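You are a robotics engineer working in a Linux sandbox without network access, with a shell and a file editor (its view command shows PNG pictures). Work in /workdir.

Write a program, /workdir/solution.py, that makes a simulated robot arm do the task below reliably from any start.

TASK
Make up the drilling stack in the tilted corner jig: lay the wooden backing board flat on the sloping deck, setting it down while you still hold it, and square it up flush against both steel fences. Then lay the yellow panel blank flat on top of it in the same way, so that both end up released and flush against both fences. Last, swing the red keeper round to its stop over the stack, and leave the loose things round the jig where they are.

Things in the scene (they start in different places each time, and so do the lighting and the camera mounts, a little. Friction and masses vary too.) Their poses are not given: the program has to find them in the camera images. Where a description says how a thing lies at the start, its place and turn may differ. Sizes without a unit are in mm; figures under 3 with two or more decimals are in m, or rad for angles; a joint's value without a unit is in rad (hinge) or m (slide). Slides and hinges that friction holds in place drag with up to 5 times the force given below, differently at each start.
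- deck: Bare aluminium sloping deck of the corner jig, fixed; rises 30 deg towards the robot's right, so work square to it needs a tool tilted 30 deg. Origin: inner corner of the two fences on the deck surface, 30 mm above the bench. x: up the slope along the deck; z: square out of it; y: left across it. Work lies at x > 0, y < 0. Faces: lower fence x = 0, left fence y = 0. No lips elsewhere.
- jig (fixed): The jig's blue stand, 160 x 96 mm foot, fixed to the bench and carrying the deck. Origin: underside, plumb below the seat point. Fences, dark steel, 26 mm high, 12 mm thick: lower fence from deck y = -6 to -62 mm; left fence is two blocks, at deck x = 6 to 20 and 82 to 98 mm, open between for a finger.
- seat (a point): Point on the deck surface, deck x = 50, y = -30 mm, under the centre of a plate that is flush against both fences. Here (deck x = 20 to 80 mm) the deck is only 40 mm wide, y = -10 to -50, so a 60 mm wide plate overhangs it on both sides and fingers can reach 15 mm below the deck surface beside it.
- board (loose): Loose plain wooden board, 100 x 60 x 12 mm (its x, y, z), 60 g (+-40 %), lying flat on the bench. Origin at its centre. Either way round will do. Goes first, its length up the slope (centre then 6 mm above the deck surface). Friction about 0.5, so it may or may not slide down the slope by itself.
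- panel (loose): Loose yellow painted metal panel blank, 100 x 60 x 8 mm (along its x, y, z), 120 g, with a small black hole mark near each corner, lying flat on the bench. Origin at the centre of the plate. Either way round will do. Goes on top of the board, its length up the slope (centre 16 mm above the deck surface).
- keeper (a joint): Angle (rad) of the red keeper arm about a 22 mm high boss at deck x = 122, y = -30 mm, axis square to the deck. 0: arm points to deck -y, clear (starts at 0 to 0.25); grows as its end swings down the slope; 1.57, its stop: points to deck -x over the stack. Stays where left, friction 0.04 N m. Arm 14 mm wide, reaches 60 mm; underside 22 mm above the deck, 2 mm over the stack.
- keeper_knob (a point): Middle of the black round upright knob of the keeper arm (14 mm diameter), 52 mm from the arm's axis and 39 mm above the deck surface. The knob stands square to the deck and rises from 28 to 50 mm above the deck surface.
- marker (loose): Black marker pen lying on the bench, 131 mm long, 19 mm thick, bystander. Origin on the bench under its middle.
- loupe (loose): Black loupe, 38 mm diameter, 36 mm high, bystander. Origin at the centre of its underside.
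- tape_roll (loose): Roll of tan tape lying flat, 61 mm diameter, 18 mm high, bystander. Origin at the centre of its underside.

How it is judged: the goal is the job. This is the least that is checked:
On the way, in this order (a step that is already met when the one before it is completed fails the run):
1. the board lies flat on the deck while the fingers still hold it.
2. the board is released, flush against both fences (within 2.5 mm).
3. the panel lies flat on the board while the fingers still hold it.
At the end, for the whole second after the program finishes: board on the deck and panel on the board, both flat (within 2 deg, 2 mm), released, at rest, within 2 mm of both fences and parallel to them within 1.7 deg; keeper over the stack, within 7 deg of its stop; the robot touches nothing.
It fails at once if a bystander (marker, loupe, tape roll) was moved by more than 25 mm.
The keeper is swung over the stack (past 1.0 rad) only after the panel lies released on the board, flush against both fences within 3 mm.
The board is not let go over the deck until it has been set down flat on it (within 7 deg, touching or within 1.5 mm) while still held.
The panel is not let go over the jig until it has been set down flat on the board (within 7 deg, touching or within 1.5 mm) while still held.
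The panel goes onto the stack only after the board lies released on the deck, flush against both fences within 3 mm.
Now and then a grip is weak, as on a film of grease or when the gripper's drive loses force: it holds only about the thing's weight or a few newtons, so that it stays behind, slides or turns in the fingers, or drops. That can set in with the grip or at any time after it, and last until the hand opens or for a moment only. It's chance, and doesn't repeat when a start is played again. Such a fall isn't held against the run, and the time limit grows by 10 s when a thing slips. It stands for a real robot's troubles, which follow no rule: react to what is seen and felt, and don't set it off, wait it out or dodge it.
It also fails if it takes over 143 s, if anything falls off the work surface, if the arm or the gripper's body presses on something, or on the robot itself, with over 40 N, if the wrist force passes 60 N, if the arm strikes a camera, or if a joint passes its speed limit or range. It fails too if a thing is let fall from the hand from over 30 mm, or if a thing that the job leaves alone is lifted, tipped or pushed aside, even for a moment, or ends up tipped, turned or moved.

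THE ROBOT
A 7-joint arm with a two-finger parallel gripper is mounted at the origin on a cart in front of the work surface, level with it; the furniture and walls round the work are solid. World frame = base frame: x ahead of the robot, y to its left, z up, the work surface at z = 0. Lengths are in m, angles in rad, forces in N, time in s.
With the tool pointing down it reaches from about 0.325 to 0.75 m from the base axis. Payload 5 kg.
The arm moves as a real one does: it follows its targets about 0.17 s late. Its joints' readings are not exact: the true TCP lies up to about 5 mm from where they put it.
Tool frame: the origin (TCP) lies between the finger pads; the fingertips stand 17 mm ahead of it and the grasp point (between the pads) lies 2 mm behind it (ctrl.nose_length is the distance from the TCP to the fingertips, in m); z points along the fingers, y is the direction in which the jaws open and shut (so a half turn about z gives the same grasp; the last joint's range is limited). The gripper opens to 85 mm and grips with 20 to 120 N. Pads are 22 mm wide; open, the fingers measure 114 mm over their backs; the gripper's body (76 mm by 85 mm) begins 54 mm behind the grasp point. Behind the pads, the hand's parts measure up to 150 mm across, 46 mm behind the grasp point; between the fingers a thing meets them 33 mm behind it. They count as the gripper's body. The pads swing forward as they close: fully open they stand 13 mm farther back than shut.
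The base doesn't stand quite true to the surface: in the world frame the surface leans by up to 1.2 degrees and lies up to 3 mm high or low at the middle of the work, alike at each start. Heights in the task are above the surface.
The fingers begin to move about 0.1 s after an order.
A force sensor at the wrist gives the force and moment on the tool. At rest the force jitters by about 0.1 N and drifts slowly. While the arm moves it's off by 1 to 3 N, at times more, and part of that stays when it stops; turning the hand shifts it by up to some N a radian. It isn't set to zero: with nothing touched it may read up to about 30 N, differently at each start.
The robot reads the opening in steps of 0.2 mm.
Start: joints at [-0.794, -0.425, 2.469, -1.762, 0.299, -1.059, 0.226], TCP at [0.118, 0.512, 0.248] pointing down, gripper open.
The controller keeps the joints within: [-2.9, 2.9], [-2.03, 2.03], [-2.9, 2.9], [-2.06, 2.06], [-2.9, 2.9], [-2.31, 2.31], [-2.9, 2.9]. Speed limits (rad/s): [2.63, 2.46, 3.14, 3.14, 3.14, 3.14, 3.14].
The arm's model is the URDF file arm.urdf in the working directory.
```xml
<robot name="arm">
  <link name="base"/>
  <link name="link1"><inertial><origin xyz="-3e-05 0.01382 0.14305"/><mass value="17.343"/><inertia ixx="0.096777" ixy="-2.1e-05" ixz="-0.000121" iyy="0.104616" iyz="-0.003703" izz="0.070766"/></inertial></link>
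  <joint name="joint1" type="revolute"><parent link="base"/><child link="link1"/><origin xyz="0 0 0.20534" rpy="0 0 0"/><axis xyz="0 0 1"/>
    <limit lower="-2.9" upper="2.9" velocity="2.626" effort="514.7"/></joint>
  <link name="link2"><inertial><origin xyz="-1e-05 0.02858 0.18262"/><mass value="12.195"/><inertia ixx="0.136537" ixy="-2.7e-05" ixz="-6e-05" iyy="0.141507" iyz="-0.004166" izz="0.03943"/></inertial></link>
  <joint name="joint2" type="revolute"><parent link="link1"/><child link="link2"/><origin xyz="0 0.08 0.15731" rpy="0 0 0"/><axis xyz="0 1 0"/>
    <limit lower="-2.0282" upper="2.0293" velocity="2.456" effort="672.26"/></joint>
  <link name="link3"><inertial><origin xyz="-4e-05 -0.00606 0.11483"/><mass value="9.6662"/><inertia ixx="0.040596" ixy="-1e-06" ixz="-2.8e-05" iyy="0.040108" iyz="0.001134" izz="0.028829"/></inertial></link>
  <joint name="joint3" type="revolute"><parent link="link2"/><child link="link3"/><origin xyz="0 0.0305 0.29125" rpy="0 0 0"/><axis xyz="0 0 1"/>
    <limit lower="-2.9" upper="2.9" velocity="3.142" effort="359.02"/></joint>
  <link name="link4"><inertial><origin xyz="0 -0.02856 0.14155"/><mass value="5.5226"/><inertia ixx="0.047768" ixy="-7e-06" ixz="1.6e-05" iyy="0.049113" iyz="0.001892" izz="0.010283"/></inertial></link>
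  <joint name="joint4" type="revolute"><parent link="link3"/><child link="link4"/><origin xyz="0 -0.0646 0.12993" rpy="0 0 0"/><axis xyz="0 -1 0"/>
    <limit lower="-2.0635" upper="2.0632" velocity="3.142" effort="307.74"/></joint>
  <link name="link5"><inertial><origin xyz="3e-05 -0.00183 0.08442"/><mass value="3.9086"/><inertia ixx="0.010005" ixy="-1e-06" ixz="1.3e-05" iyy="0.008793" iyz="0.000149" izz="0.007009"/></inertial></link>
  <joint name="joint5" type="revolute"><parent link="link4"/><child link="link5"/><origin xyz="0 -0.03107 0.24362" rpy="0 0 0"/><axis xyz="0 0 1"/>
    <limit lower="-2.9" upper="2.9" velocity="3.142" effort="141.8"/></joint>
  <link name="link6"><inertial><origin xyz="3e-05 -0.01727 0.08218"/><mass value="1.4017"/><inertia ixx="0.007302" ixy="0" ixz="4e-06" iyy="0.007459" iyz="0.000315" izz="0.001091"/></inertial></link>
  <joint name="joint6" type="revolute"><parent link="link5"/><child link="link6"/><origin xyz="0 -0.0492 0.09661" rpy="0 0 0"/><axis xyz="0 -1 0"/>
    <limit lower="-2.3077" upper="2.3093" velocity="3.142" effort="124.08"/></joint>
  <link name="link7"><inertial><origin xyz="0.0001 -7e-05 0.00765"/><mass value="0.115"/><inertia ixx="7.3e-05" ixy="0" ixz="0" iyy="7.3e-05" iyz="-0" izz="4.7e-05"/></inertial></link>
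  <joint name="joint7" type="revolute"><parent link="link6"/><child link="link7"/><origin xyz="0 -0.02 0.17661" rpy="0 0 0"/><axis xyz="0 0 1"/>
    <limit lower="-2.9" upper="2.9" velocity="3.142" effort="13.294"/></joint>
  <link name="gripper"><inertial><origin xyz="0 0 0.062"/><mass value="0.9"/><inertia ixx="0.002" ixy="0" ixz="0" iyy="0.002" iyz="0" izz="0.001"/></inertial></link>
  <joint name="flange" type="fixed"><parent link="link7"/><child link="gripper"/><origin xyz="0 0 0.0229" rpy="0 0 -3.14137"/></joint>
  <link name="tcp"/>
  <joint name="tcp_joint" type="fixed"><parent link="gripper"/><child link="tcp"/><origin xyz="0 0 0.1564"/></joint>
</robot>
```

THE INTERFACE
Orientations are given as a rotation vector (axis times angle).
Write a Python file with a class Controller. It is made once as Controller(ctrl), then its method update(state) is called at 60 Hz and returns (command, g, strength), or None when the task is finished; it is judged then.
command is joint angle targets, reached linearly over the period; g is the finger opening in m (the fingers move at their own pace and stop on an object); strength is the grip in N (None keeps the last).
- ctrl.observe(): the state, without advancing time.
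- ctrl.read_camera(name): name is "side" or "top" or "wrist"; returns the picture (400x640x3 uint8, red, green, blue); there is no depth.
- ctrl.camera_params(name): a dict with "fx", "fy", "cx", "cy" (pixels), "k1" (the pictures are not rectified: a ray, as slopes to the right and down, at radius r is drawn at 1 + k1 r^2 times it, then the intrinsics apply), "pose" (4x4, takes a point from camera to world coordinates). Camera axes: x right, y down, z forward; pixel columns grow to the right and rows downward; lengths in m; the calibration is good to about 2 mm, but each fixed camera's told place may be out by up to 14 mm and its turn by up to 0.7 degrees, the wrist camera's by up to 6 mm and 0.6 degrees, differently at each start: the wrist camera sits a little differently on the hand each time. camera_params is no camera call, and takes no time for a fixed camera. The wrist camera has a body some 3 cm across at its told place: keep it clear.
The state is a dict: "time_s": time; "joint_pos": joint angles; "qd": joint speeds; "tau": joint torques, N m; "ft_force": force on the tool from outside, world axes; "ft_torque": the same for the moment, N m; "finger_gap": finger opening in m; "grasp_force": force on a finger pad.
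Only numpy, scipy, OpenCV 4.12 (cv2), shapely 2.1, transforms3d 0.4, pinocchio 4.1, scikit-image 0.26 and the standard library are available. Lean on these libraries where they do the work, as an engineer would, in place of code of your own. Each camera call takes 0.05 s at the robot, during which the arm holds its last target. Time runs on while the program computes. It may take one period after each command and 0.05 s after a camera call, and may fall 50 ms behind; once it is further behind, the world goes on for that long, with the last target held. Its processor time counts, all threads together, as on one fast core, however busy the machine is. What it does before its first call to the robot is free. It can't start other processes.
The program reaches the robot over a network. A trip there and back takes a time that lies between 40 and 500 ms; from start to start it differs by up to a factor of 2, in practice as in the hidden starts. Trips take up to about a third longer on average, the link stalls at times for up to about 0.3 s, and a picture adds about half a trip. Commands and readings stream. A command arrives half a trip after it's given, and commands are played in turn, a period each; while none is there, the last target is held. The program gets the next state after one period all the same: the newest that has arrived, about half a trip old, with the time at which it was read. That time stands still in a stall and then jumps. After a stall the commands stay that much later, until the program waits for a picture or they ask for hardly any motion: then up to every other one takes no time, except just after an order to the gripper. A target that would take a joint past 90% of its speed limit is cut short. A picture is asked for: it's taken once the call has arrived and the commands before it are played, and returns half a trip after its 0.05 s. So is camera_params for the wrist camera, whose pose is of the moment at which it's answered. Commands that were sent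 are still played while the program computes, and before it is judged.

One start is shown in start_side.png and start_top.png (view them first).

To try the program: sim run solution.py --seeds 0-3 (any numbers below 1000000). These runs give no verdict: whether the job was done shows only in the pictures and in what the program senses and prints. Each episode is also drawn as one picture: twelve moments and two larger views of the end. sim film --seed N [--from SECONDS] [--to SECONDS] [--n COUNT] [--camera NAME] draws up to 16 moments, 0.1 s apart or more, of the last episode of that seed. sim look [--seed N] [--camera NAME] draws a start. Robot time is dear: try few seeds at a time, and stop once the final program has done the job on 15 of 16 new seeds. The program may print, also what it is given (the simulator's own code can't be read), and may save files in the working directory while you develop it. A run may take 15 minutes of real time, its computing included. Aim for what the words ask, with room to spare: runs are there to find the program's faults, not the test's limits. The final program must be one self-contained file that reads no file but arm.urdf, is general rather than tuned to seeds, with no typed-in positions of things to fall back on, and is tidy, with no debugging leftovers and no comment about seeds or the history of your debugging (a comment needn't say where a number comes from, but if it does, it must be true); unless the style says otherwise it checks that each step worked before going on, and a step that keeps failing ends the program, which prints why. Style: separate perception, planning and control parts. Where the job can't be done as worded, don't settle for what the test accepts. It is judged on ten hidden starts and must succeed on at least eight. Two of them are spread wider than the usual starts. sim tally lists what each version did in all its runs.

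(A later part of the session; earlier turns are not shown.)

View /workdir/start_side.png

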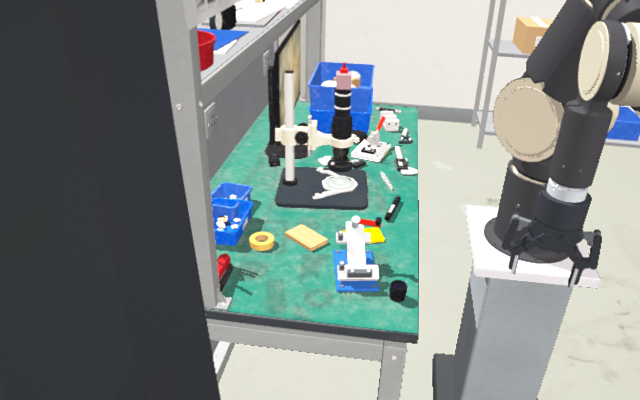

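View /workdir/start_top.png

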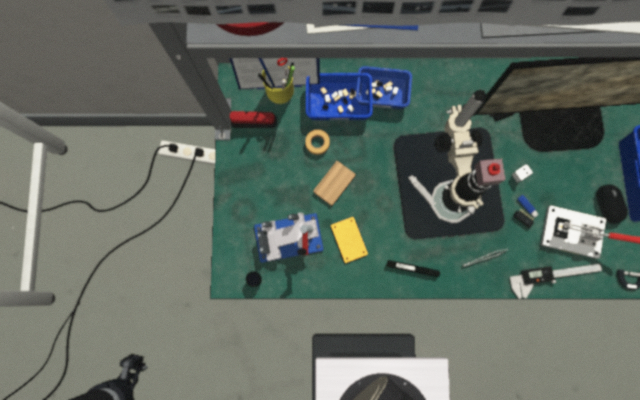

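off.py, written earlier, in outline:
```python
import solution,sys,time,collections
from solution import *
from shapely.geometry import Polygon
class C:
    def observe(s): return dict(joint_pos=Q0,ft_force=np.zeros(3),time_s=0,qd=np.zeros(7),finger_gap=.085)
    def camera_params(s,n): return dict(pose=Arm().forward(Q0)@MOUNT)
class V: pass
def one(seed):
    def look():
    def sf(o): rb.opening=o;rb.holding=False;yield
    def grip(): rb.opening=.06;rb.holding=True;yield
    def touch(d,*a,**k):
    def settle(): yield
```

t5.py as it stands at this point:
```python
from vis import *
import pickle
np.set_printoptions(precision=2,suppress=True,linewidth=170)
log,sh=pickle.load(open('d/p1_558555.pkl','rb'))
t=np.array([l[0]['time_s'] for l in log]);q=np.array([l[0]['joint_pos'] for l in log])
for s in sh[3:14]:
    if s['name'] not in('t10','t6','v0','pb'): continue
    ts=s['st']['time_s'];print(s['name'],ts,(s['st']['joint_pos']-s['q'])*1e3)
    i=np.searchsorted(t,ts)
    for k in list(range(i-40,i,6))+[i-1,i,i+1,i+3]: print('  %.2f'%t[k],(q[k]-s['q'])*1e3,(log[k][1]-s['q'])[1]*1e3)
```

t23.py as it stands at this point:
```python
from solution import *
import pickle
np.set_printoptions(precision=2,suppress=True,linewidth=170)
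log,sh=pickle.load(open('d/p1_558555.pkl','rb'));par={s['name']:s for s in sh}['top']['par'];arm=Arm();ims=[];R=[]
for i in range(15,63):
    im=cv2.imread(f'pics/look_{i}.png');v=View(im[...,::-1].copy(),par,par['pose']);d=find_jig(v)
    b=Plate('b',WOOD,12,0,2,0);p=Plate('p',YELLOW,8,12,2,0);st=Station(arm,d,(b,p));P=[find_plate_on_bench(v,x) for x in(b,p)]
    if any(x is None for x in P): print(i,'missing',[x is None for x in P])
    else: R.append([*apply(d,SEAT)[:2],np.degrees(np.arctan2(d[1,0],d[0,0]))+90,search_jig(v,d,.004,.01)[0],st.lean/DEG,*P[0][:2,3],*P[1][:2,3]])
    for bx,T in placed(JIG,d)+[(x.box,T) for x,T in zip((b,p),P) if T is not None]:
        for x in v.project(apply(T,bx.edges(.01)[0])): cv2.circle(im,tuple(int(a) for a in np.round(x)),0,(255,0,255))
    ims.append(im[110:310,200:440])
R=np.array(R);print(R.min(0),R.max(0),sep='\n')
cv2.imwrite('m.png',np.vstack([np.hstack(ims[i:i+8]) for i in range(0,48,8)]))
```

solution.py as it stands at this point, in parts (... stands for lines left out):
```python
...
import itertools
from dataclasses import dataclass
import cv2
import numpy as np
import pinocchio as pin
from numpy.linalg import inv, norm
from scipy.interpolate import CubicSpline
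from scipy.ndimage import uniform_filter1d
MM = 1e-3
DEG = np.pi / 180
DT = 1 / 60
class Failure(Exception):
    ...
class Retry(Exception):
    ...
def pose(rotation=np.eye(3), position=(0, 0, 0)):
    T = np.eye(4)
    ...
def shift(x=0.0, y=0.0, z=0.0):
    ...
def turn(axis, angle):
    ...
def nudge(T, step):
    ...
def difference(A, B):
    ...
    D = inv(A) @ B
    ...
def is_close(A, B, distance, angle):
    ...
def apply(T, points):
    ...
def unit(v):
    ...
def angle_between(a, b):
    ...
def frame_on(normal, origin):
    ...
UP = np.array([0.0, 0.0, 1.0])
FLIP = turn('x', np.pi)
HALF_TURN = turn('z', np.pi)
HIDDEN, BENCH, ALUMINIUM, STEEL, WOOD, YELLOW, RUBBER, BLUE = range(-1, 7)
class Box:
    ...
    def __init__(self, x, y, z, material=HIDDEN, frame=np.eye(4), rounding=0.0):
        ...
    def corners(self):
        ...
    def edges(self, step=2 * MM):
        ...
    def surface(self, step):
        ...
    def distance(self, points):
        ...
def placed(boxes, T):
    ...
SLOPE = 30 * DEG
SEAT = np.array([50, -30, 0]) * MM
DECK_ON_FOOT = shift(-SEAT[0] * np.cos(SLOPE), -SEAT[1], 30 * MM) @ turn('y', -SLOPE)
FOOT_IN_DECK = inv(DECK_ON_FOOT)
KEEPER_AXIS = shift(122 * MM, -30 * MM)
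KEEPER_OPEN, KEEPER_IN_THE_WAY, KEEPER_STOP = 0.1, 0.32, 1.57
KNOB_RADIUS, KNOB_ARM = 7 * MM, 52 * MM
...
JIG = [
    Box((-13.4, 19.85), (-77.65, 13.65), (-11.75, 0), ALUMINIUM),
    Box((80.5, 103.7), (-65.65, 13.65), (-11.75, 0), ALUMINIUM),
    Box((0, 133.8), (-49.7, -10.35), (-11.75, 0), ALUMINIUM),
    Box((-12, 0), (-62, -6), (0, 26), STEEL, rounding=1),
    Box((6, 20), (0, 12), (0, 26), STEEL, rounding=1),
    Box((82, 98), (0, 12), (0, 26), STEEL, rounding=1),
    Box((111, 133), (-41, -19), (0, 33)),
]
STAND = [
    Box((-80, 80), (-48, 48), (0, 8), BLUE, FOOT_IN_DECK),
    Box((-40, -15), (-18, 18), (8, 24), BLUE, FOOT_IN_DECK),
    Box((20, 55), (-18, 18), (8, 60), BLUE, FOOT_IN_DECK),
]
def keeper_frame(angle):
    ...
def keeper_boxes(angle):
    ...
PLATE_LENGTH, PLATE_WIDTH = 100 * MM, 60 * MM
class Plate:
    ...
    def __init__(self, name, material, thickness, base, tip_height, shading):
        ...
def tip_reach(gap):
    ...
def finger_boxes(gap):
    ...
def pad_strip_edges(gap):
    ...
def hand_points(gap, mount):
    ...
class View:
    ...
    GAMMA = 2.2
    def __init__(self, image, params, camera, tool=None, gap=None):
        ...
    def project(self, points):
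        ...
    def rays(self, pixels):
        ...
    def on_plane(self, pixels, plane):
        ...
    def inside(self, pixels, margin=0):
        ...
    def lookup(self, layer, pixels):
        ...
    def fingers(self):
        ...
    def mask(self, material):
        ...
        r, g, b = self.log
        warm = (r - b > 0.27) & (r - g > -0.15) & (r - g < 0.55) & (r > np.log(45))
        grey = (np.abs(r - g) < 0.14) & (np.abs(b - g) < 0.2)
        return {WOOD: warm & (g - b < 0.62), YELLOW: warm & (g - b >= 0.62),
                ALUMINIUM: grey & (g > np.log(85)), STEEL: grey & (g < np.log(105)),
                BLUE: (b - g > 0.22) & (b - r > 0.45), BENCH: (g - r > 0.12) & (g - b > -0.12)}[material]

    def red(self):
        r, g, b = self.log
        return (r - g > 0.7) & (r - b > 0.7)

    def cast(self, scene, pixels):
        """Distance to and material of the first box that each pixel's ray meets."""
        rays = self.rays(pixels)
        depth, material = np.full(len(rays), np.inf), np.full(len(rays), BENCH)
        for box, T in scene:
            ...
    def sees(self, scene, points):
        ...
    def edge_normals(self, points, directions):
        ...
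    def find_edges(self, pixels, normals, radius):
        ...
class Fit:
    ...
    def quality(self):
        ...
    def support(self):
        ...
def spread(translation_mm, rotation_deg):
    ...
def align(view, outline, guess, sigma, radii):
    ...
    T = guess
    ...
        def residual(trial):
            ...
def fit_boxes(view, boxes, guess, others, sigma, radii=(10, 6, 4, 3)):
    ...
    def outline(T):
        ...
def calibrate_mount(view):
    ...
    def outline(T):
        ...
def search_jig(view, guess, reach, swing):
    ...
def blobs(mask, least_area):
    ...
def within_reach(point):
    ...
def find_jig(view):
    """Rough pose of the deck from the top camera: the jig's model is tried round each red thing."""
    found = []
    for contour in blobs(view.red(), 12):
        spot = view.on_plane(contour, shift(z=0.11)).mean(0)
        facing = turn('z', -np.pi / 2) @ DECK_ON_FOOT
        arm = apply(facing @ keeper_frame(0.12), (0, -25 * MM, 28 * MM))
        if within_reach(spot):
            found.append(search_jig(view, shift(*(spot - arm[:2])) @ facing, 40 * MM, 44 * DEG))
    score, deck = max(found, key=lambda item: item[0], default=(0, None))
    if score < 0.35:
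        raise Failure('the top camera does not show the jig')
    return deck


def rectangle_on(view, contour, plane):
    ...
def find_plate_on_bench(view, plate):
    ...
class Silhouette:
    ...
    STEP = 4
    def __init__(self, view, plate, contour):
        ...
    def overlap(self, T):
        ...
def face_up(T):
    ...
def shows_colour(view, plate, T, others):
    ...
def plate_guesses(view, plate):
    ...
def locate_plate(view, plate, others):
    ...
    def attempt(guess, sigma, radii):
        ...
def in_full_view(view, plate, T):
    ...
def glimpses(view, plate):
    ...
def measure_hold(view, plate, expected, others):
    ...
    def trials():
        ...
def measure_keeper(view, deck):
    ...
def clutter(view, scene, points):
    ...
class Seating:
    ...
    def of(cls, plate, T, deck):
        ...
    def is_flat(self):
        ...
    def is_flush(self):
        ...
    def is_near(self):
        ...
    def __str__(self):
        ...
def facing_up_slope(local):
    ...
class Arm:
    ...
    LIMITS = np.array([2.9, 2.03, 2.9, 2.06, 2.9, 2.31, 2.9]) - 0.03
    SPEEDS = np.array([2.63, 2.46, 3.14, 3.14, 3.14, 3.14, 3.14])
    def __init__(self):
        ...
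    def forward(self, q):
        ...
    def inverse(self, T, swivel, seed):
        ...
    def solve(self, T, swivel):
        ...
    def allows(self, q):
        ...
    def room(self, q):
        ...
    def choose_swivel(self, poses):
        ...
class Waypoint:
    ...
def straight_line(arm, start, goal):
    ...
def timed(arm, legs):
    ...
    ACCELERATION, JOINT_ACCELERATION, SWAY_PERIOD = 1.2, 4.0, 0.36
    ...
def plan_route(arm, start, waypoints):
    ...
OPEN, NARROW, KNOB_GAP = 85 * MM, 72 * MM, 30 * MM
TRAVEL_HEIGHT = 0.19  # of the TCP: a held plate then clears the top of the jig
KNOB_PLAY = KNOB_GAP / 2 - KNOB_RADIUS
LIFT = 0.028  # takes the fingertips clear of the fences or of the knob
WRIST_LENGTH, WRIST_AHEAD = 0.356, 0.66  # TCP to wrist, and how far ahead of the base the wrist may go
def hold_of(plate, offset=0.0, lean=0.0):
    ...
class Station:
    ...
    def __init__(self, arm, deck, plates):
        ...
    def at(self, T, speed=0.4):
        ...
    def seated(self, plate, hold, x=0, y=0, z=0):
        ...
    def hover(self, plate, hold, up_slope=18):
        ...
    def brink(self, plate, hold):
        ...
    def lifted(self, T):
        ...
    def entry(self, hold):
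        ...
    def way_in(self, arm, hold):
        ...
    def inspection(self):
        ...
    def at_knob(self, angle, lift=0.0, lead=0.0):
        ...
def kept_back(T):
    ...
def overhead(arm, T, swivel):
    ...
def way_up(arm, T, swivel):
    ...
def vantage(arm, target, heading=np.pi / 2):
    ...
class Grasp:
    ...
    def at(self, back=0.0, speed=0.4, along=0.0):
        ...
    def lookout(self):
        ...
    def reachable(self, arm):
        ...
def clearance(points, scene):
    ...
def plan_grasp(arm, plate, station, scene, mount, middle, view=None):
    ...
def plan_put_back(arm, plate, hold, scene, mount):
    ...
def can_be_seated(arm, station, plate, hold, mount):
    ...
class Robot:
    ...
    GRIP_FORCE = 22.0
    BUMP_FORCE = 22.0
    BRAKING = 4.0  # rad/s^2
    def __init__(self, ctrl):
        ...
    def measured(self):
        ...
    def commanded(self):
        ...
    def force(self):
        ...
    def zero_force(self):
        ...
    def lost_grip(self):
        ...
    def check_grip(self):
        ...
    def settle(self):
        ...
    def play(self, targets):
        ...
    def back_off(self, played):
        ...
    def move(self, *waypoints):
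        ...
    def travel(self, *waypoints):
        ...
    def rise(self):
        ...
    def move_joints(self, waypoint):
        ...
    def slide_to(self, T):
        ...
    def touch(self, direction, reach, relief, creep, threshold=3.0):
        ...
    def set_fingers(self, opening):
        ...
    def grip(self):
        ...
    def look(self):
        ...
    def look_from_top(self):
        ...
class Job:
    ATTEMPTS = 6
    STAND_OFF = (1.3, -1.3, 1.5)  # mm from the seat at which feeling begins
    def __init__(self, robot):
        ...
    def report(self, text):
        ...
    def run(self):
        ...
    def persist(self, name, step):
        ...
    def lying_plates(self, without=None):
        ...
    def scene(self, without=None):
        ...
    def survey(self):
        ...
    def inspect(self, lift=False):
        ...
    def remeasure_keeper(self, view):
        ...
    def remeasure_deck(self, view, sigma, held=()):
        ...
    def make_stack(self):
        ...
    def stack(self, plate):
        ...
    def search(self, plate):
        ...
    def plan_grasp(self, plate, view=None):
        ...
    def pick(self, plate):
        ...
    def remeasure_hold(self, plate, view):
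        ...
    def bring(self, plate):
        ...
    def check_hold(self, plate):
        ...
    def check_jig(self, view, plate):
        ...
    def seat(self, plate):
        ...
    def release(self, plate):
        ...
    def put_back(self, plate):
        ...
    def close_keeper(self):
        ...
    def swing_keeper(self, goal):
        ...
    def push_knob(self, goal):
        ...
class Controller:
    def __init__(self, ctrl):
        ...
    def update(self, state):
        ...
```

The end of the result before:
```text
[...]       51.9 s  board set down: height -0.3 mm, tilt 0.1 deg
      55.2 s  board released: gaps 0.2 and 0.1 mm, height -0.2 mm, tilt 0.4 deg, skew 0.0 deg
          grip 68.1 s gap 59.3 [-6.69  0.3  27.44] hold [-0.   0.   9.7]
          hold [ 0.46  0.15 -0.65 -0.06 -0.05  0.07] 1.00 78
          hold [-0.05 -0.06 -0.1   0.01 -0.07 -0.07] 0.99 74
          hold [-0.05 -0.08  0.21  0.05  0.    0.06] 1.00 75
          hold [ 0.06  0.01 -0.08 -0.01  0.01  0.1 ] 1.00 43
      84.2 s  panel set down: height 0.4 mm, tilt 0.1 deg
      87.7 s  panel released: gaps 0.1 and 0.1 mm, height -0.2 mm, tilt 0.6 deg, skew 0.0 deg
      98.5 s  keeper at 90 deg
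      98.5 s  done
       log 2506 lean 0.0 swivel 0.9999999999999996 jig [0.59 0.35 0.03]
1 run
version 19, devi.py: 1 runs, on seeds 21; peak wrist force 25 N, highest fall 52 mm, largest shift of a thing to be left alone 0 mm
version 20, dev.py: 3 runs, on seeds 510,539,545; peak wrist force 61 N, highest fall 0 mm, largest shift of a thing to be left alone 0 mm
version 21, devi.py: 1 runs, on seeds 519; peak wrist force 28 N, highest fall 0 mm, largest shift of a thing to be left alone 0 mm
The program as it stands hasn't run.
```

```bash
cd /workdir; sim film --seed 510 --from 1.5 --to 4.01 --n 12 --camera side; sim film --seed 510 --from 1.5 --to 4.01 --n 12 --camera top
```

```text
picture: /workdir/pics/part_8_510.png
picture: /workdir/pics/part_9_510.png
```

View /workdir/pics/part_8_510.png

View /workdir/pics/part_9_510.png

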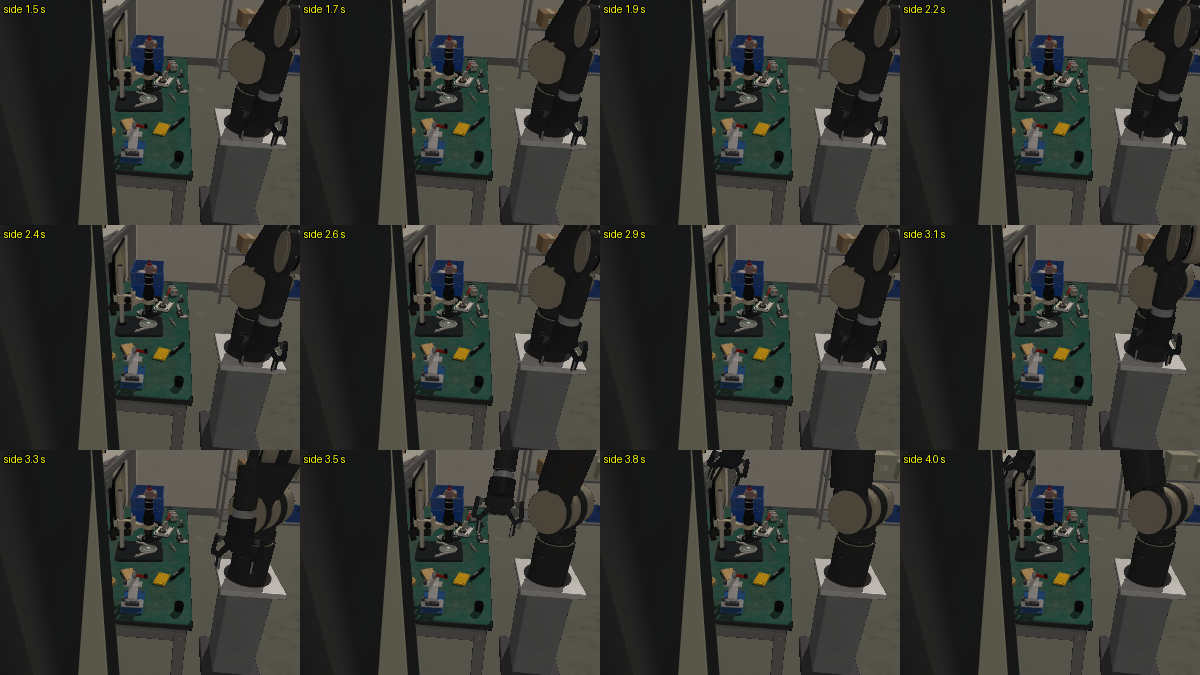

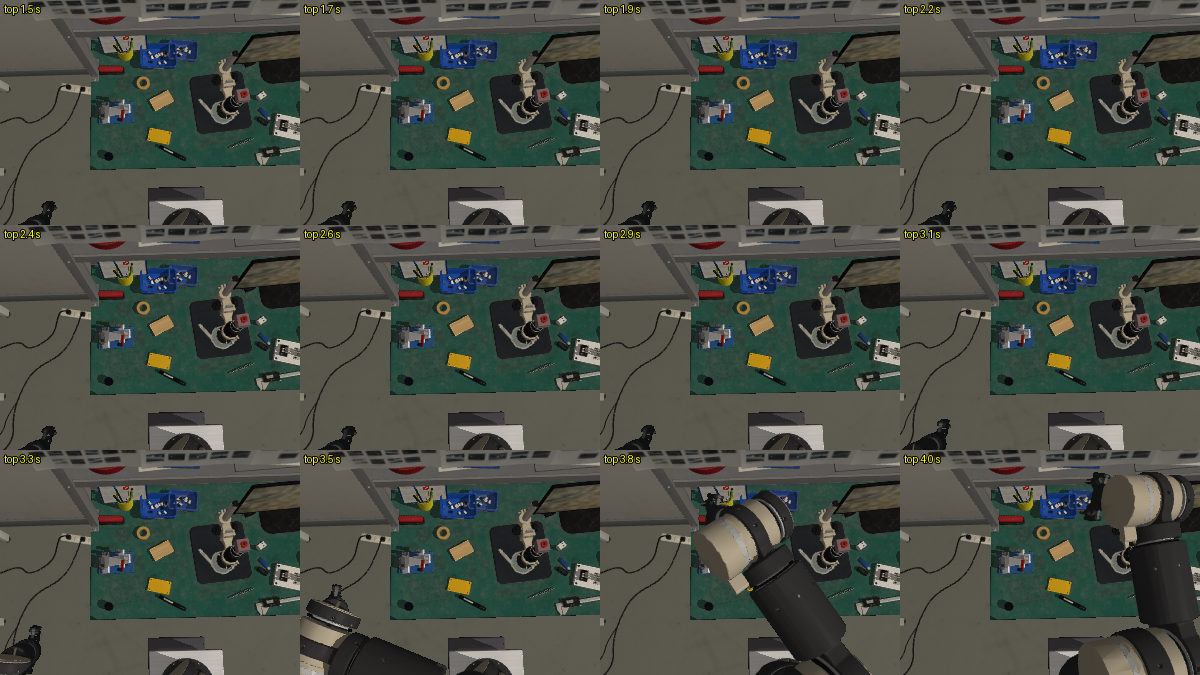

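```bash
cd /workdir; (cat solution.py; cat <<'EOF'
import pickle
np.set_printoptions(precision=3,suppress=True,linewidth=170)
def _mj(s,w):
    g=s.arm.solve(w.pose,w.swivel);print('q',s.q,'goal',g,w.pose[:3,3],w.swivel,s.state['time_s'])
    for q in np.linspace(s.q,g,9): T=s.arm.forward(q);print(T[:3,3],apply(T,(0,0,-.356)))
    raise Failure('probe'); yield
Robot.move_joints=_mj
_fj=find_jig
def find_jig(v):
    d=_fj(v);print('jig',apply(d,SEAT));pickle.dump((v.image,v.camera,v.focal,v.centre,v.k1),open('/workdir/d/top510.pk','wb'));return d
EOF
) > devp.py; sim run devp.py --seeds 510
```

```text
seed 510: ran (3.45 s, 0.91 s of it while the program computed)
  peaks (forces smoothed over 0.04 s; joint_speed as a share of its limit): {'wrist_N': 0.03, 'joint_speed': 0.0}
  printed:
    jig [ 0.438 -0.471  0.055]
    q [-0.794 -0.425  2.47  -1.763  0.299 -1.059  0.226] goal [-0.766  0.899  0.    -0.875 -0.    -1.367 -2.337] [ 0.44  -0.499  0.2  ] -2.220446049250313e-16 0.2417
    [0.118 0.511 0.248] [0.118 0.512 0.604]
    [0.246 0.533 0.368] [0.238 0.444 0.712]
    [0.394 0.478 0.463] [0.358 0.325 0.783]
    [0.533 0.354 0.51 ] [0.459 0.17  0.805]
    [0.638 0.182 0.498] [0.526 0.    0.783]
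    [ 0.683 -0.013  0.434] [ 0.55  -0.165  0.728]
    [ 0.659 -0.203  0.343] [ 0.535 -0.308  0.66 ]
    [ 0.57  -0.369  0.255] [ 0.491 -0.42   0.598]
    [ 0.44  -0.499  0.2  ] [ 0.44  -0.499  0.556]
       0.2 s  giving up: probe
1 run
```

```bash
cd /workdir; cat > t24.py <<'EOF'
from solution import *
import pickle,time
np.set_printoptions(precision=2,suppress=True,linewidth=170)
im,cam,f,c,k=pickle.load(open('d/top510.pk','rb'));v=View(im,dict(fx=f[0],fy=f[1],cx=c[0],cy=c[1],k1=k),cam)
def cands(v):
  for contour in blobs(v.red(), 12):
    spot = v.on_plane(contour, shift(z=0.11)).mean(0);facing = turn('z', -np.pi / 2) @ DECK_ON_FOOT
    arm = apply(facing @ keeper_frame(0.12), (0, -25 * MM, 28 * MM))
    if within_reach(spot):
        s,d=search_jig(v, shift(*(spot - arm[:2])) @ facing, 40 * MM, 44 * DEG);print(spot,cv2.contourArea(contour.astype('f4')),'%.2f'%s,apply(d,SEAT))
cands(v)
lk=cv2.imread('pics/look_25.png')[...,::-1].copy();print(np.abs(lk.astype(int)-im).mean());v2=View(lk,dict(fx=f[0],fy=f[1],cx=c[0],cy=c[1],k1=k),cam);cands(v2)
m=lambda a:np.dstack([a*255]*3).astype('u1')
T=[im[...,::-1],m(v.red()),m(v.mask(BLUE)),m(v.mask(ALUMINIUM)),m(v.mask(STEEL)),m(v2.red())]
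T=[cv2.resize(t[160:300,180:640],None,fx=2,fy=2,interpolation=0) for t in T]
cv2.imwrite('m.png',np.vstack([np.hstack(T[i:i+2]) for i in (0,2,4)]))
EOF
python t24.py
```

View /workdir/m.png

```text
[0.7  0.33] 415.5 0.45 [0.69 0.41 0.05]
[ 0.41 -0.54] 112.5 0.51 [ 0.44 -0.47  0.06]
[ 0.57 -0.24] 86.5 0.45 [ 0.62 -0.2   0.05]
2.128515625
[0.7  0.33] 416.5 0.45 [0.69 0.41 0.05]
[ 0.41 -0.54] 112.5 0.51 [ 0.44 -0.47  0.06]
[ 0.57 -0.24] 85.5 0.45 [ 0.62 -0.2   0.05]
[0.51 0.28] 14.0 0.81 [0.53 0.32 0.05]
```

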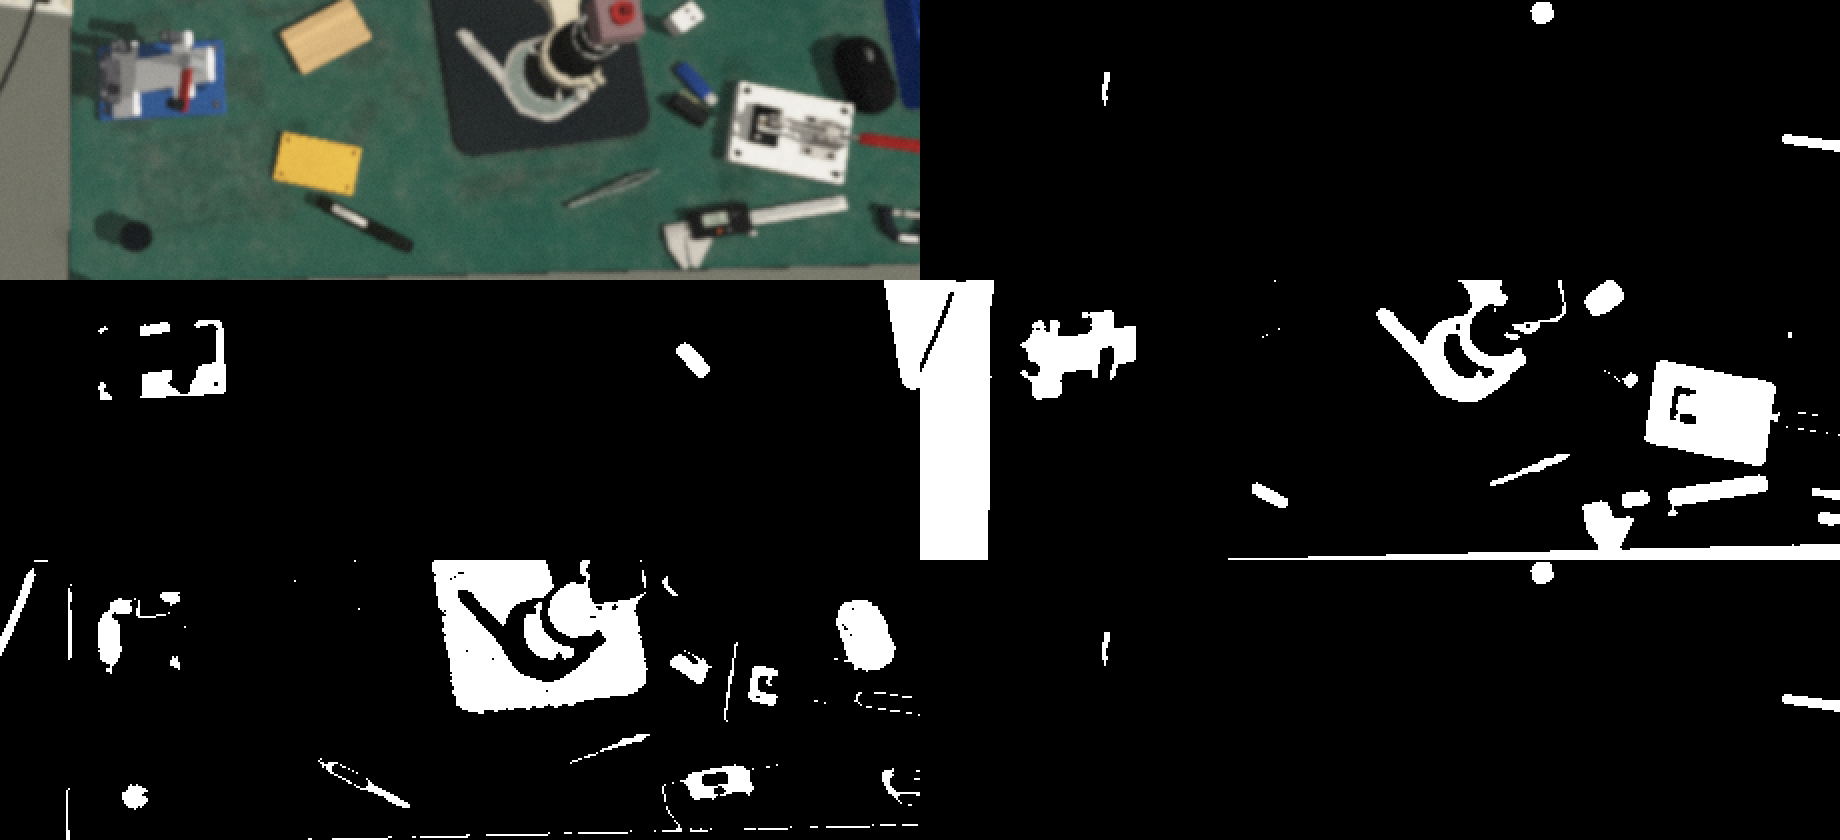

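```bash
cd /workdir; python - <<'EOF'
s=open('solution.py').read()
def rep(a,b):
    global s
    assert s.count(a)==1,(s.count(a),a)
    s=s.replace(a,b)
rep('''    def red(self):
        r, g, b = self.log
        return (r - g > 0.7) & (r - b > 0.7)
''','''    def red(self, strength=0.7):
        r, g, b = self.log
        return (r - g > strength) & (r - b > strength)
''')
rep('''the jig's model is tried round each red thing."""
    found = []
    for contour in blobs(view.red(), 12):
''','''its model is tried round each red thing beside blue."""
    def grown(mask, width):
        return cv2.dilate(mask.astype(np.uint8), np.ones((width, width), np.uint8))

    found = []
    for contour in blobs(grown(view.red(0.45) & grown(view.mask(BLUE), 31), 5), 30):
''')
rep("    if score < 0.35:\n","    if score < 0.6:\n")
open('solution.py','w').write(s)
EOF
for s in $(seq 548 599); do sim look --seed $s --camera top >/dev/null; done
cat > t25.py <<'EOF'
import solution
from solution import *
import pickle,time
np.set_printoptions(precision=2,suppress=True,linewidth=170)
log,sh=pickle.load(open('d/p1_558555.pkl','rb'));par={s['name']:s for s in sh}['top']['par']
S=[];o=solution.search_jig
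def sj(*a): r=o(*a);S.append(r[0]);return r
solution.search_jig=sj
im,cam,f,c,k=pickle.load(open('d/top510.pk','rb'));print(apply(find_jig(View(im,dict(fx=f[0],fy=f[1],cx=c[0],cy=c[1],k1=k),cam)),SEAT),S)
rng=np.random.default_rng(0);b=Plate('b',WOOD,12,0,2,0);p=Plate('p',YELLOW,8,12,2,0)
for name,gain in (('as is',(1,1,1)),('dim',(.6,.6,.6)),('warm',(1.08,1,.88)),('cool',(.9,1,1.1)),('bright',(1.25,)*3)):
    R=[];bad=[];miss=0
    for i in range(15,115):
        im=np.clip(cv2.imread(f'pics/look_{i}.png')[...,::-1]*np.array(gain)+rng.normal(0,2,(400,640,3)),0,255).astype('u1');v=View(im,par,par['pose']);S.clear()
        try: d=find_jig(v)
        except Failure: bad.append((i,np.array(S)));continue
        s=sorted(S)[::-1]+[0];R.append([s[0],s[1],len(S),*apply(d,SEAT)[:2]]);miss+=sum(find_plate_on_bench(v,x) is None for x in(b,p))
    R=np.array(R);print(name,R.min(0),R.max(0),'no jig',bad,'plates missed',miss)
EOF
OMP_NUM_THREADS=1 python t25.py
```

```text
[0.53 0.32 0.05] [np.float32(0.80602753), np.float32(0.5117177)]
as is [0.71 0.   1.   0.39 0.19] [0.81 0.53 2.   0.63 0.36] no jig [] plates missed 0
dim [0.66 0.   1.   0.39 0.18] [0.8  0.53 2.   0.63 0.36] no jig [] plates missed 0
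warm [0.67 0.   1.   0.39 0.19] [0.79 0.51 2.   0.63 0.36] no jig [(42, array([0.55, 0.36], dtype=float32)), (53, array([0.46, 0.24], dtype=float32))] plates missed 0
cool [0.62 0.   1.   0.39 0.19] [0.76 0.53 3.   0.63 0.36] no jig [(23, array([0.59, 0.37, 0.51], dtype=float32)), (47, array([0.44, 0.52], dtype=float32)), (57, array([0.52, 0.5 , 0.38], dtype=float32)), (68, array([0.57, 0.5 ], dtype=float32)), (94, array([0.46, 0.46], dtype=float32)), (98, array([0.58, 0.5 ], dtype=float32))] plates missed 15
bright [0.66 0.   1.   0.39 0.19] [0.76 0.52 2.   0.63 0.36] no jig [] plates missed 1
```

```bash
cd /workdir; cat > t26.py <<'EOF'
from solution import *
import pickle
np.set_printoptions(precision=2,suppress=True,linewidth=170)
log,sh=pickle.load(open('d/p1_558555.pkl','rb'));par={s['name']:s for s in sh}['top']['par']
b=Plate('b',WOOD,12,0,2,0);p=Plate('p',YELLOW,8,12,2,0);R=[]
g=np.array([(x,y,0) for x in np.linspace(-1,1,7) for y in np.linspace(-1,1,5)])
for i in range(15,115):
    v=View(cv2.imread(f'pics/look_{i}.png')[...,::-1].copy(),par,par['pose']);d=find_jig(v);row=[]
    for T,h in ((d@shift(.05,-.03),(.03,.012,0)),(find_plate_on_bench(v,b),(.04,.02,0)),(find_plate_on_bench(v,p),(.035,.02,0))):
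        px=v.project(apply(T,g*h));r_,g_,b_=(v.lookup(l,px) for l in v.log);row+=[np.median(r_-g_),np.median(g_-b_),np.median(r_-b_)]
    R.append(row)
print('alu rg gb rb | wood | yellow');print(np.percentile(R,[0,5,50,95,100],axis=0))
EOF
OMP_NUM_THREADS=1 python t26.py
```

```text
alu rg gb rb | wood | yellow
[[-0.06 -0.04 -0.07  0.    0.3   0.36 -0.02  0.81  0.83]
 [-0.02 -0.02 -0.03  0.09  0.31  0.43 -0.    0.84  0.9 ]
 [ 0.01  0.01  0.01  0.19  0.35  0.54  0.14  0.9   1.03]
 [ 0.04  0.05  0.07  0.24  0.39  0.63  0.23  0.95  1.14]
 [ 0.07  0.1   0.16  0.27  0.42  0.64  0.29  0.97  1.18]]
```

```bash
cd /workdir; cat > t27.py <<'EOF'
from off import *
arm=Arm();H=HP(.085)
for x in(.38,.5,.6,.65):
  for y in(.16,.28,.39):
    deck=shift(x,y)@turn('z',-np.pi/2)@DECK_ON_FOOT;w=vantage(arm,apply(deck,(.08,-.02,0)));g=arm.solve(w.pose,w.swivel)
    P=np.vstack([np.vstack([apply(arm.forward(q),H),apply(arm.forward(q),[(0,0,-.356)])]) for q in np.linspace(Q0,g,40)])
    print(x,y,'sw %.1f'%w.swivel,'max x %.3f  min z %.3f  post %.3f'%(P[:,0].max(),P[:,2].min(),norm(P[:,:2]-(.73,.40),axis=1).min()))
EOF
python t27.py; F='touch True\|mount \[\|drawn'; cat solution.py wrap.py > dev.py; sim run dev.py --seeds 510 | grep -v "$F"; sim tally | tail -2
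```

```text
0.38 0.16 sw -0.2 max x 0.470  min z 0.196  post 0.279
0.38 0.28 sw -0.0 max x 0.465  min z 0.196  post 0.282
0.38 0.39 sw -0.0 max x 0.465  min z 0.196  post 0.265
0.5 0.16 sw -0.0 max x 0.586  min z 0.196  post 0.187
0.5 0.28 sw -0.0 max x 0.585  min z 0.196  post 0.174
0.5 0.39 sw -0.0 max x 0.585  min z 0.196  post 0.145
0.6 0.16 sw -0.0 max x 0.685  min z 0.196  post 0.116
0.6 0.28 sw -0.0 max x 0.685  min z 0.196  post 0.088
0.6 0.39 sw 0.4 max x 0.685  min z 0.196  post 0.048
0.65 0.16 sw -0.0 max x 0.715  min z 0.196  post 0.097
0.65 0.28 sw -0.0 max x 0.715  min z 0.196  post 0.065
0.65 0.39 sw 1.0 max x 0.715  min z 0.196  post 0.019
seed 510: ran (75.03 s, 1.6 s of it while the program computed)
  peaks (forces smoothed over 0.04 s; joint_speed as a share of its limit): {'wrist_N': 24.57, 'joint_speed': 0.7}
  printed:
          grip 16.7 s gap 59.3 [-1.8   1.2   6.95] hold [-0.   0.   8.4]
          hold [-0.3  -0.07 -0.45  0.02 -0.08  0.11] 1.00 79
          hold [ 0.01 -0.05  0.38  0.03 -0.01  0.14] 1.00 45
      31.8 s  board set down: height -0.3 mm, tilt 0.0 deg
      35.6 s  board released: gaps 0.2 and 0.1 mm, height -0.3 mm, tilt 0.8 deg, skew -0.0 deg
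          grip 44.0 s gap 59.5 [-6.16  3.06 23.36] hold [-7.   0.   9.7]
          hold [-0.58 -0.06 -0.06 -0.01  0.03  0.05] 1.00 71
          hold [-0.07 -0.09  0.11  0.01  0.01  0.05] 1.00 39
      58.1 s  panel set down: height -0.0 mm, tilt 0.0 deg
      62.0 s  panel released: gaps 0.2 and 0.2 mm, height -0.4 mm, tilt 0.5 deg, skew -0.0 deg
      73.4 s  keeper at 90 deg
      73.4 s  done
       log 5843 lean 0.0 swivel 0.5999999999999996 jig [0.58 0.35 0.03]
1 run
version 23, dev.py: 1 runs, on seeds 510; peak wrist force 25 N, highest fall 0 mm, largest shift of a thing to be left alone 0 mm
The program as it stands hasn't run.
```

```bash
cd /workdir; python -m pyflakes solution.py 2>&1 | head; awk 'length>120{print FNR": "$0}' solution.py
python - <<'EOF'
import re,ast
s=open('solution.py').read();t=ast.parse(s)
names=set()
for n in ast.walk(t):
    if isinstance(n,(ast.FunctionDef,ast.ClassDef)): names.add(n.name)
    if isinstance(n,ast.Name) and isinstance(n.ctx,ast.Store): names.add(n.id)
    if isinstance(n,ast.Attribute) and isinstance(n.ctx,ast.Store): names.add(n.attr)
    if isinstance(n,ast.arg): names.add(n.arg)
    if isinstance(n,ast.alias): names.add(n.asname or n.name)
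print([n for n in names if len(re.findall(r'\b%s\b'%n,s))<2])
EOF
grep -n "#" solution.py | grep -v "# ---"; grep -n -i "seed" solution.py
```

```text
421:     layers = {m: cv2.GaussianBlur(view.mask(m).astype(np.float32), (0, 0), 1.5) for m in (BENCH, ALUMINIUM, STEEL, BLUE)}
583:             if fit.quality > 0.92 and (guess is not expected or is_close(view.tool @ guess, fit.pose, 3 * MM, 0.7 * DEG)):
785:             poses = [self.inspection(), self.at_knob(0), self.at_knob(0, LIFT), self.at_knob(KEEPER_STOP, LIFT, KNOB_PLAY)]
1276:         spots = [] if robot.lost_at is None else [(robot.lost_at[:3, 3], heading), (apply(self.station.deck, SEAT), np.pi / 2)]
1348:             yield from robot.travel(*station.way_in(self.arm, self.hold), station.at(station.hover(plate, self.hold), 0.18))
1393:             self.report(f'{plate.name} set down: height {seating.height / MM:.1f} mm, tilt {seating.tilt / DEG:.1f} deg')
1452:         arc = [self.arm.solve(station.at_knob(angle, lead=lead), station.swivel) for angle in np.linspace(start, end, 16)]
['Controller', '__str__', 'update']
142:# The deck's outline is as the wrist camera sees it, just inside its shaded edges.
178:        self.tip_height = tip_height * MM  # of the fingertips over its underside when gripped
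179:        seen = np.array([50, 30, thickness / 2]) - shading  # shaded edges make it look a little small
181:        self.seat = shift(SEAT[0], SEAT[1], (base + thickness / 2) * MM)  # in the deck's frame
182:        self.pose = None  # where it lies; None when held or lost
183:        self.home = None  # where it lay on the bench at the start
320:    matched: np.ndarray  # for each edge point looked for, whether it was found where the pose puts it
749:    # Averaging over one period of the arm's sway keeps a stop from exciting it.
763:TRAVEL_HEIGHT = 0.19  # of the TCP: a held plate then clears the top of the jig
765:LIFT = 0.028  # takes the fingertips clear of the fences or of the knob
766:WRIST_LENGTH, WRIST_AHEAD = 0.356, 0.66  # TCP to wrist, and how far ahead of the base the wrist may go
986:    BRAKING = 4.0  # rad/s^2
993:        self.lost_at = None  # where the hand was when it last lost a plate
997:        self.calibrations = []  # of the mount, each a step from the told one
1157:    STAND_OFF = (1.3, -1.3, 1.5)  # mm from the seat at which feeling begins
1165:        self.middle = None  # of the jig and the two plates as they lay at the start
1166:        self.keeper = KEEPER_OPEN  # its angle, until it has been measured
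1167:        self.held, self.hold = None, None  # the plate last gripped, and its pose in the tool frame
1168:        self.jig_in_doubt = False  # a falling plate may have knocked the board or the keeper
658:    def inverse(self, T, swivel, seed):
659:        """The solution nearest the seed, whatever the joint limits; None if there is none."""
660:        q = seed.copy()
```

```bash
cd /workdir; python - <<'EOF'
s=open('solution.py').read()
def rep(a,b):
    global s
    assert s.count(a)==1,(s.count(a),a)
    s=s.replace(a,b)
rep("(0, 0), 1.5) for m in (BENCH,","(0, 0), 1.5)\n              for m in (BENCH,")
rep("            if fit.quality > 0.92 and (guess is not expected or is_close(view.tool @ guess, fit.pose, 3 * MM, 0.7 * DEG)):\n",
"            unmoved = is_close(view.tool @ guess, fit.pose, 3 * MM, 0.7 * DEG)\n            if fit.quality > 0.92 and (unmoved or guess is not expected):\n")
rep("self.at_knob(0, LIFT), self.at_knob(KEEPER_STOP","self.at_knob(0, LIFT),\n                     self.at_knob(KEEPER_STOP")
rep("        spots = [] if robot.lost_at is None else [(robot.lost_at[:3, 3], heading), (apply(self.station.deck, SEAT), np.pi / 2)]\n",
"        spots = []\n        if robot.lost_at is not None:\n            spots += [(robot.lost_at[:3, 3], heading), (apply(self.station.deck, SEAT), np.pi / 2)]\n")
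rep("self.hold), station.at(station.hover(plate, self.hold), 0.18))","self.hold),\n                                    station.at(station.hover(plate, self.hold), 0.18))")
rep("{seating.height / MM:.1f} mm, tilt {seating.tilt / DEG:.1f} deg')","{seating.height / MM:.1f} mm, '\n                        f'tilt {seating.tilt / DEG:.1f} deg')")
rep("station.swivel) for angle in np.linspace(start, end, 16)]","station.swivel)\n               for angle in np.linspace(start, end, 16)]")
rep("swivel, seed):","swivel, near):");rep("nearest the seed,","nearest the given joint angles,");rep("q = seed.copy()","q = near.copy()")
rep("# its angle, until it has been measured","# its angle, assumed until it has been measured")
rep("# of the jig and the two plates as","# of the jig and the plates as")
open('solution.py','w').write(s)
EOF
awk 'length>120{print FNR}' solution.py; md5sum solution.py; sim run solution.py --seeds 200-203
```

```text
b1e74c83518b13f421889bbcf52a828a  solution.py
seed 200: ran (70.23 s, 1.49 s of it while the program computed)
  peaks (forces smoothed over 0.04 s; joint_speed as a share of its limit): {'wrist_N': 18.19, 'joint_speed': 0.7}
  printed:
      29.6 s  board set down: height 0.4 mm, tilt 0.1 deg
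      32.8 s  board released: gaps 0.2 and 0.1 mm, height -0.1 mm, tilt 0.2 deg, skew 0.1 deg
      53.7 s  panel set down: height 0.6 mm, tilt 0.1 deg
      57.2 s  panel released: gaps 0.2 and 0.1 mm, height -0.0 mm, tilt 0.2 deg, skew 0.0 deg
      68.7 s  keeper at 90 deg
      68.7 s  done
seed 201: ran (93.63 s, 1.82 s of it while the program computed)
  peaks (forces smoothed over 0.04 s; joint_speed as a share of its limit): {'wrist_N': 24.91, 'joint_speed': 0.7}
  printed:
      31.8 s  board set down: height 0.3 mm, tilt 0.1 deg
      35.3 s  board released: gaps 0.2 and 0.1 mm, height 0.1 mm, tilt 0.5 deg, skew 0.0 deg
      45.6 s  making the stack: the plate slipped out of the fingers
      76.6 s  panel set down: height -0.2 mm, tilt 0.3 deg
      80.3 s  panel released: gaps 0.2 and 0.1 mm, height 0.0 mm, tilt 0.2 deg, skew 0.0 deg
      92.1 s  keeper at 90 deg
      92.1 s  done
seed 202: ran (77.15 s, 1.78 s of it while the program computed)
  peaks (forces smoothed over 0.04 s; joint_speed as a share of its limit): {'wrist_N': 23.24, 'joint_speed': 0.7}
  printed:
      15.1 s  making the stack: the plate slipped out of the fingers
      39.9 s  board set down: height 0.1 mm, tilt 0.1 deg
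      42.8 s  board released: gaps 0.1 and 0.1 mm, height -0.2 mm, tilt 0.3 deg, skew 0.0 deg
      62.2 s  panel set down: height 0.4 mm, tilt 0.1 deg
      65.0 s  panel released: gaps 0.0 and 0.1 mm, height 0.0 mm, tilt 0.2 deg, skew 0.1 deg
      75.7 s  keeper at 90 deg
      75.7 s  done
seed 203: ran (67.74 s, 1.44 s of it while the program computed)
  peaks (forces smoothed over 0.04 s; joint_speed as a share of its limit): {'wrist_N': 19.67, 'joint_speed': 0.7}
  printed:
      28.1 s  board set down: height -0.3 mm, tilt 0.1 deg
      31.4 s  board released: gaps 0.3 and -0.0 mm, height -0.6 mm, tilt 0.6 deg, skew 0.0 deg
      52.1 s  panel set down: height 0.3 mm, tilt 0.1 deg
      55.3 s  panel released: gaps 0.3 and -0.1 mm, height -0.3 mm, tilt 0.2 deg, skew -0.0 deg
      66.3 s  keeper at 90 deg
      66.3 s  done
seed 200 drawn, picture: /workdir/pics/film_41_200.png
seed 201 drawn, picture: /workdir/pics/film_41_201.png
seed 202 drawn, picture: /workdir/pics/film_41_202.png
seed 203 drawn, picture: /workdir/pics/film_41_203.png
4 run
```

View /workdir/pics/film_41_201.png

```bash
cd /workdir; sim run solution.py --seeds 204-207 | grep -v "set down"; sim tally | tail -2
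```

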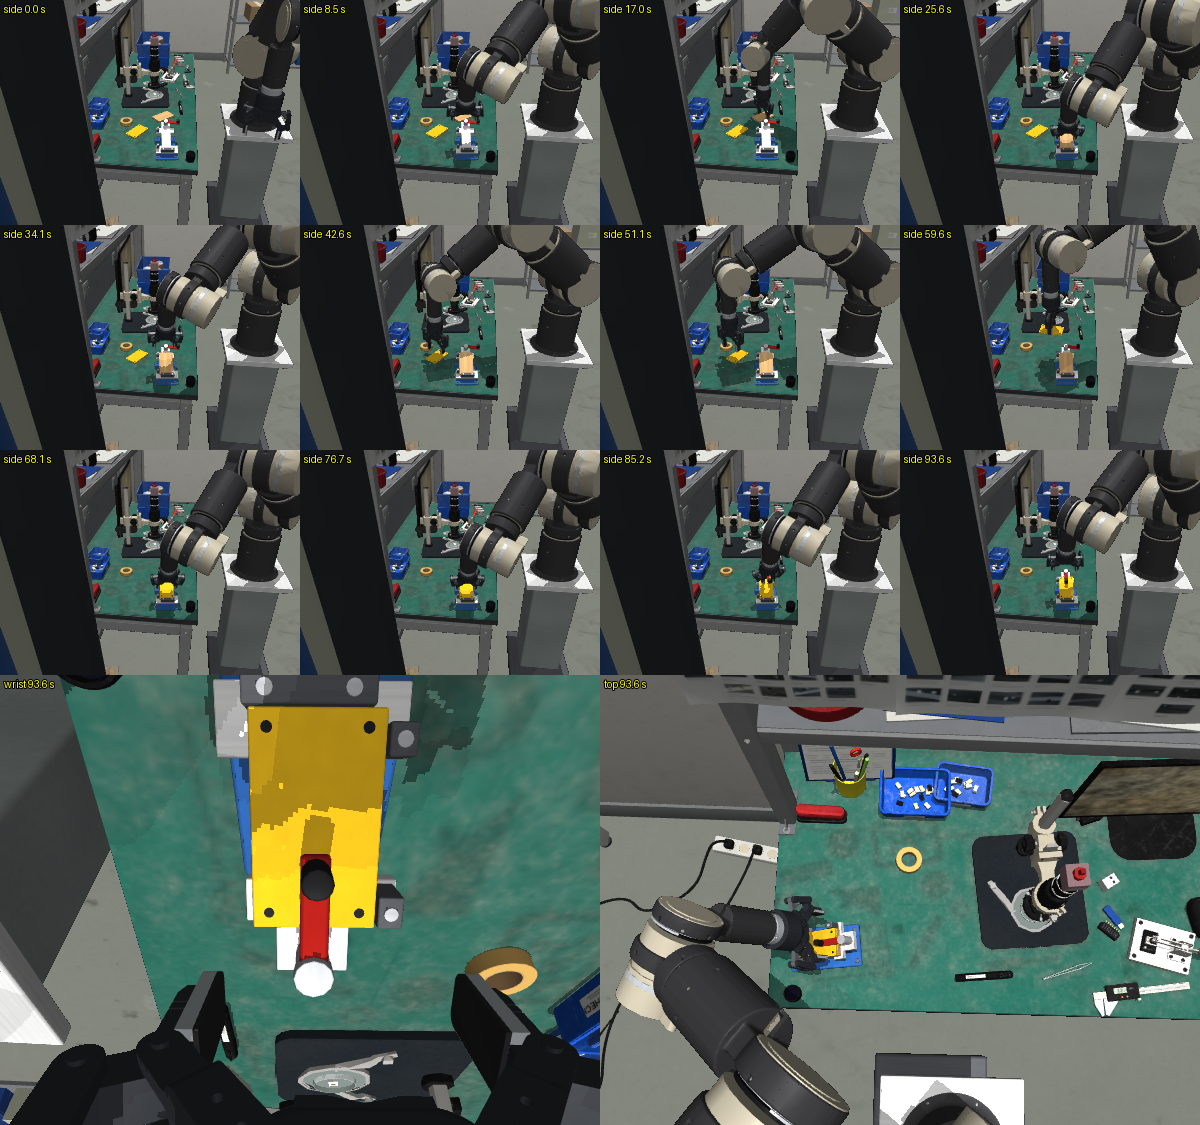

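```text
seed 204: ran (65.24 s, 1.45 s of it while the program computed)
  peaks (forces smoothed over 0.04 s; joint_speed as a share of its limit): {'wrist_N': 24.15, 'joint_speed': 0.7}
  printed:
      30.1 s  board released: gaps 0.0 and 0.1 mm, height -0.2 mm, tilt 0.2 deg, skew -0.0 deg
      53.2 s  panel released: gaps 0.1 and 0.0 mm, height -0.1 mm, tilt 0.1 deg, skew -0.0 deg
      63.8 s  keeper at 90 deg
      63.8 s  done
seed 205: ran (70.02 s, 1.52 s of it while the program computed)
  peaks (forces smoothed over 0.04 s; joint_speed as a share of its limit): {'wrist_N': 22.15, 'joint_speed': 0.7}
  printed:
      32.6 s  board released: gaps 0.4 and 0.3 mm, height -1.0 mm, tilt 0.3 deg, skew 0.1 deg
      57.0 s  panel released: gaps 0.5 and -0.2 mm, height -0.7 mm, tilt 0.8 deg, skew -0.0 deg
      68.5 s  keeper at 91 deg
      68.5 s  done
seed 206: ran (80.28 s, 1.62 s of it while the program computed)
  peaks (forces smoothed over 0.04 s; joint_speed as a share of its limit): {'wrist_N': 25.29, 'joint_speed': 0.7}
  printed:
      38.2 s  board released: gaps 0.4 and 0.1 mm, height -0.5 mm, tilt 0.3 deg, skew -0.1 deg
      66.4 s  panel released: gaps 0.3 and 0.1 mm, height -0.5 mm, tilt 0.1 deg, skew -0.1 deg
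      78.8 s  keeper at 90 deg
      78.8 s  done
seed 207: ran (76.91 s, 1.41 s of it while the program computed)
  peaks (forces smoothed over 0.04 s; joint_speed as a share of its limit): {'wrist_N': 28.56, 'joint_speed': 0.7}
  printed:
      37.4 s  board released: gaps 0.6 and 0.4 mm, height -0.7 mm, tilt 1.2 deg, skew -0.3 deg
      62.9 s  panel released: gaps 0.2 and 0.1 mm, height -0.3 mm, tilt 0.2 deg, skew 0.0 deg
      75.4 s  keeper at 90 deg
      75.4 s  done
seed 204 drawn, picture: /workdir/pics/film_45_204.png
seed 205 drawn, picture: /workdir/pics/film_45_205.png
seed 206 drawn, picture: /workdir/pics/film_45_206.png
seed 207 drawn, picture: /workdir/pics/film_45_207.png
4 run
version 23, dev.py: 1 runs, on seeds 510; peak wrist force 25 N, highest fall 0 mm, largest shift of a thing to be left alone 0 mm
version 24, solution.py as it stands: 8 runs, on seeds 200-207; peak wrist force 29 N, highest fall 3 mm, largest shift of a thing to be left alone 2 mm
```

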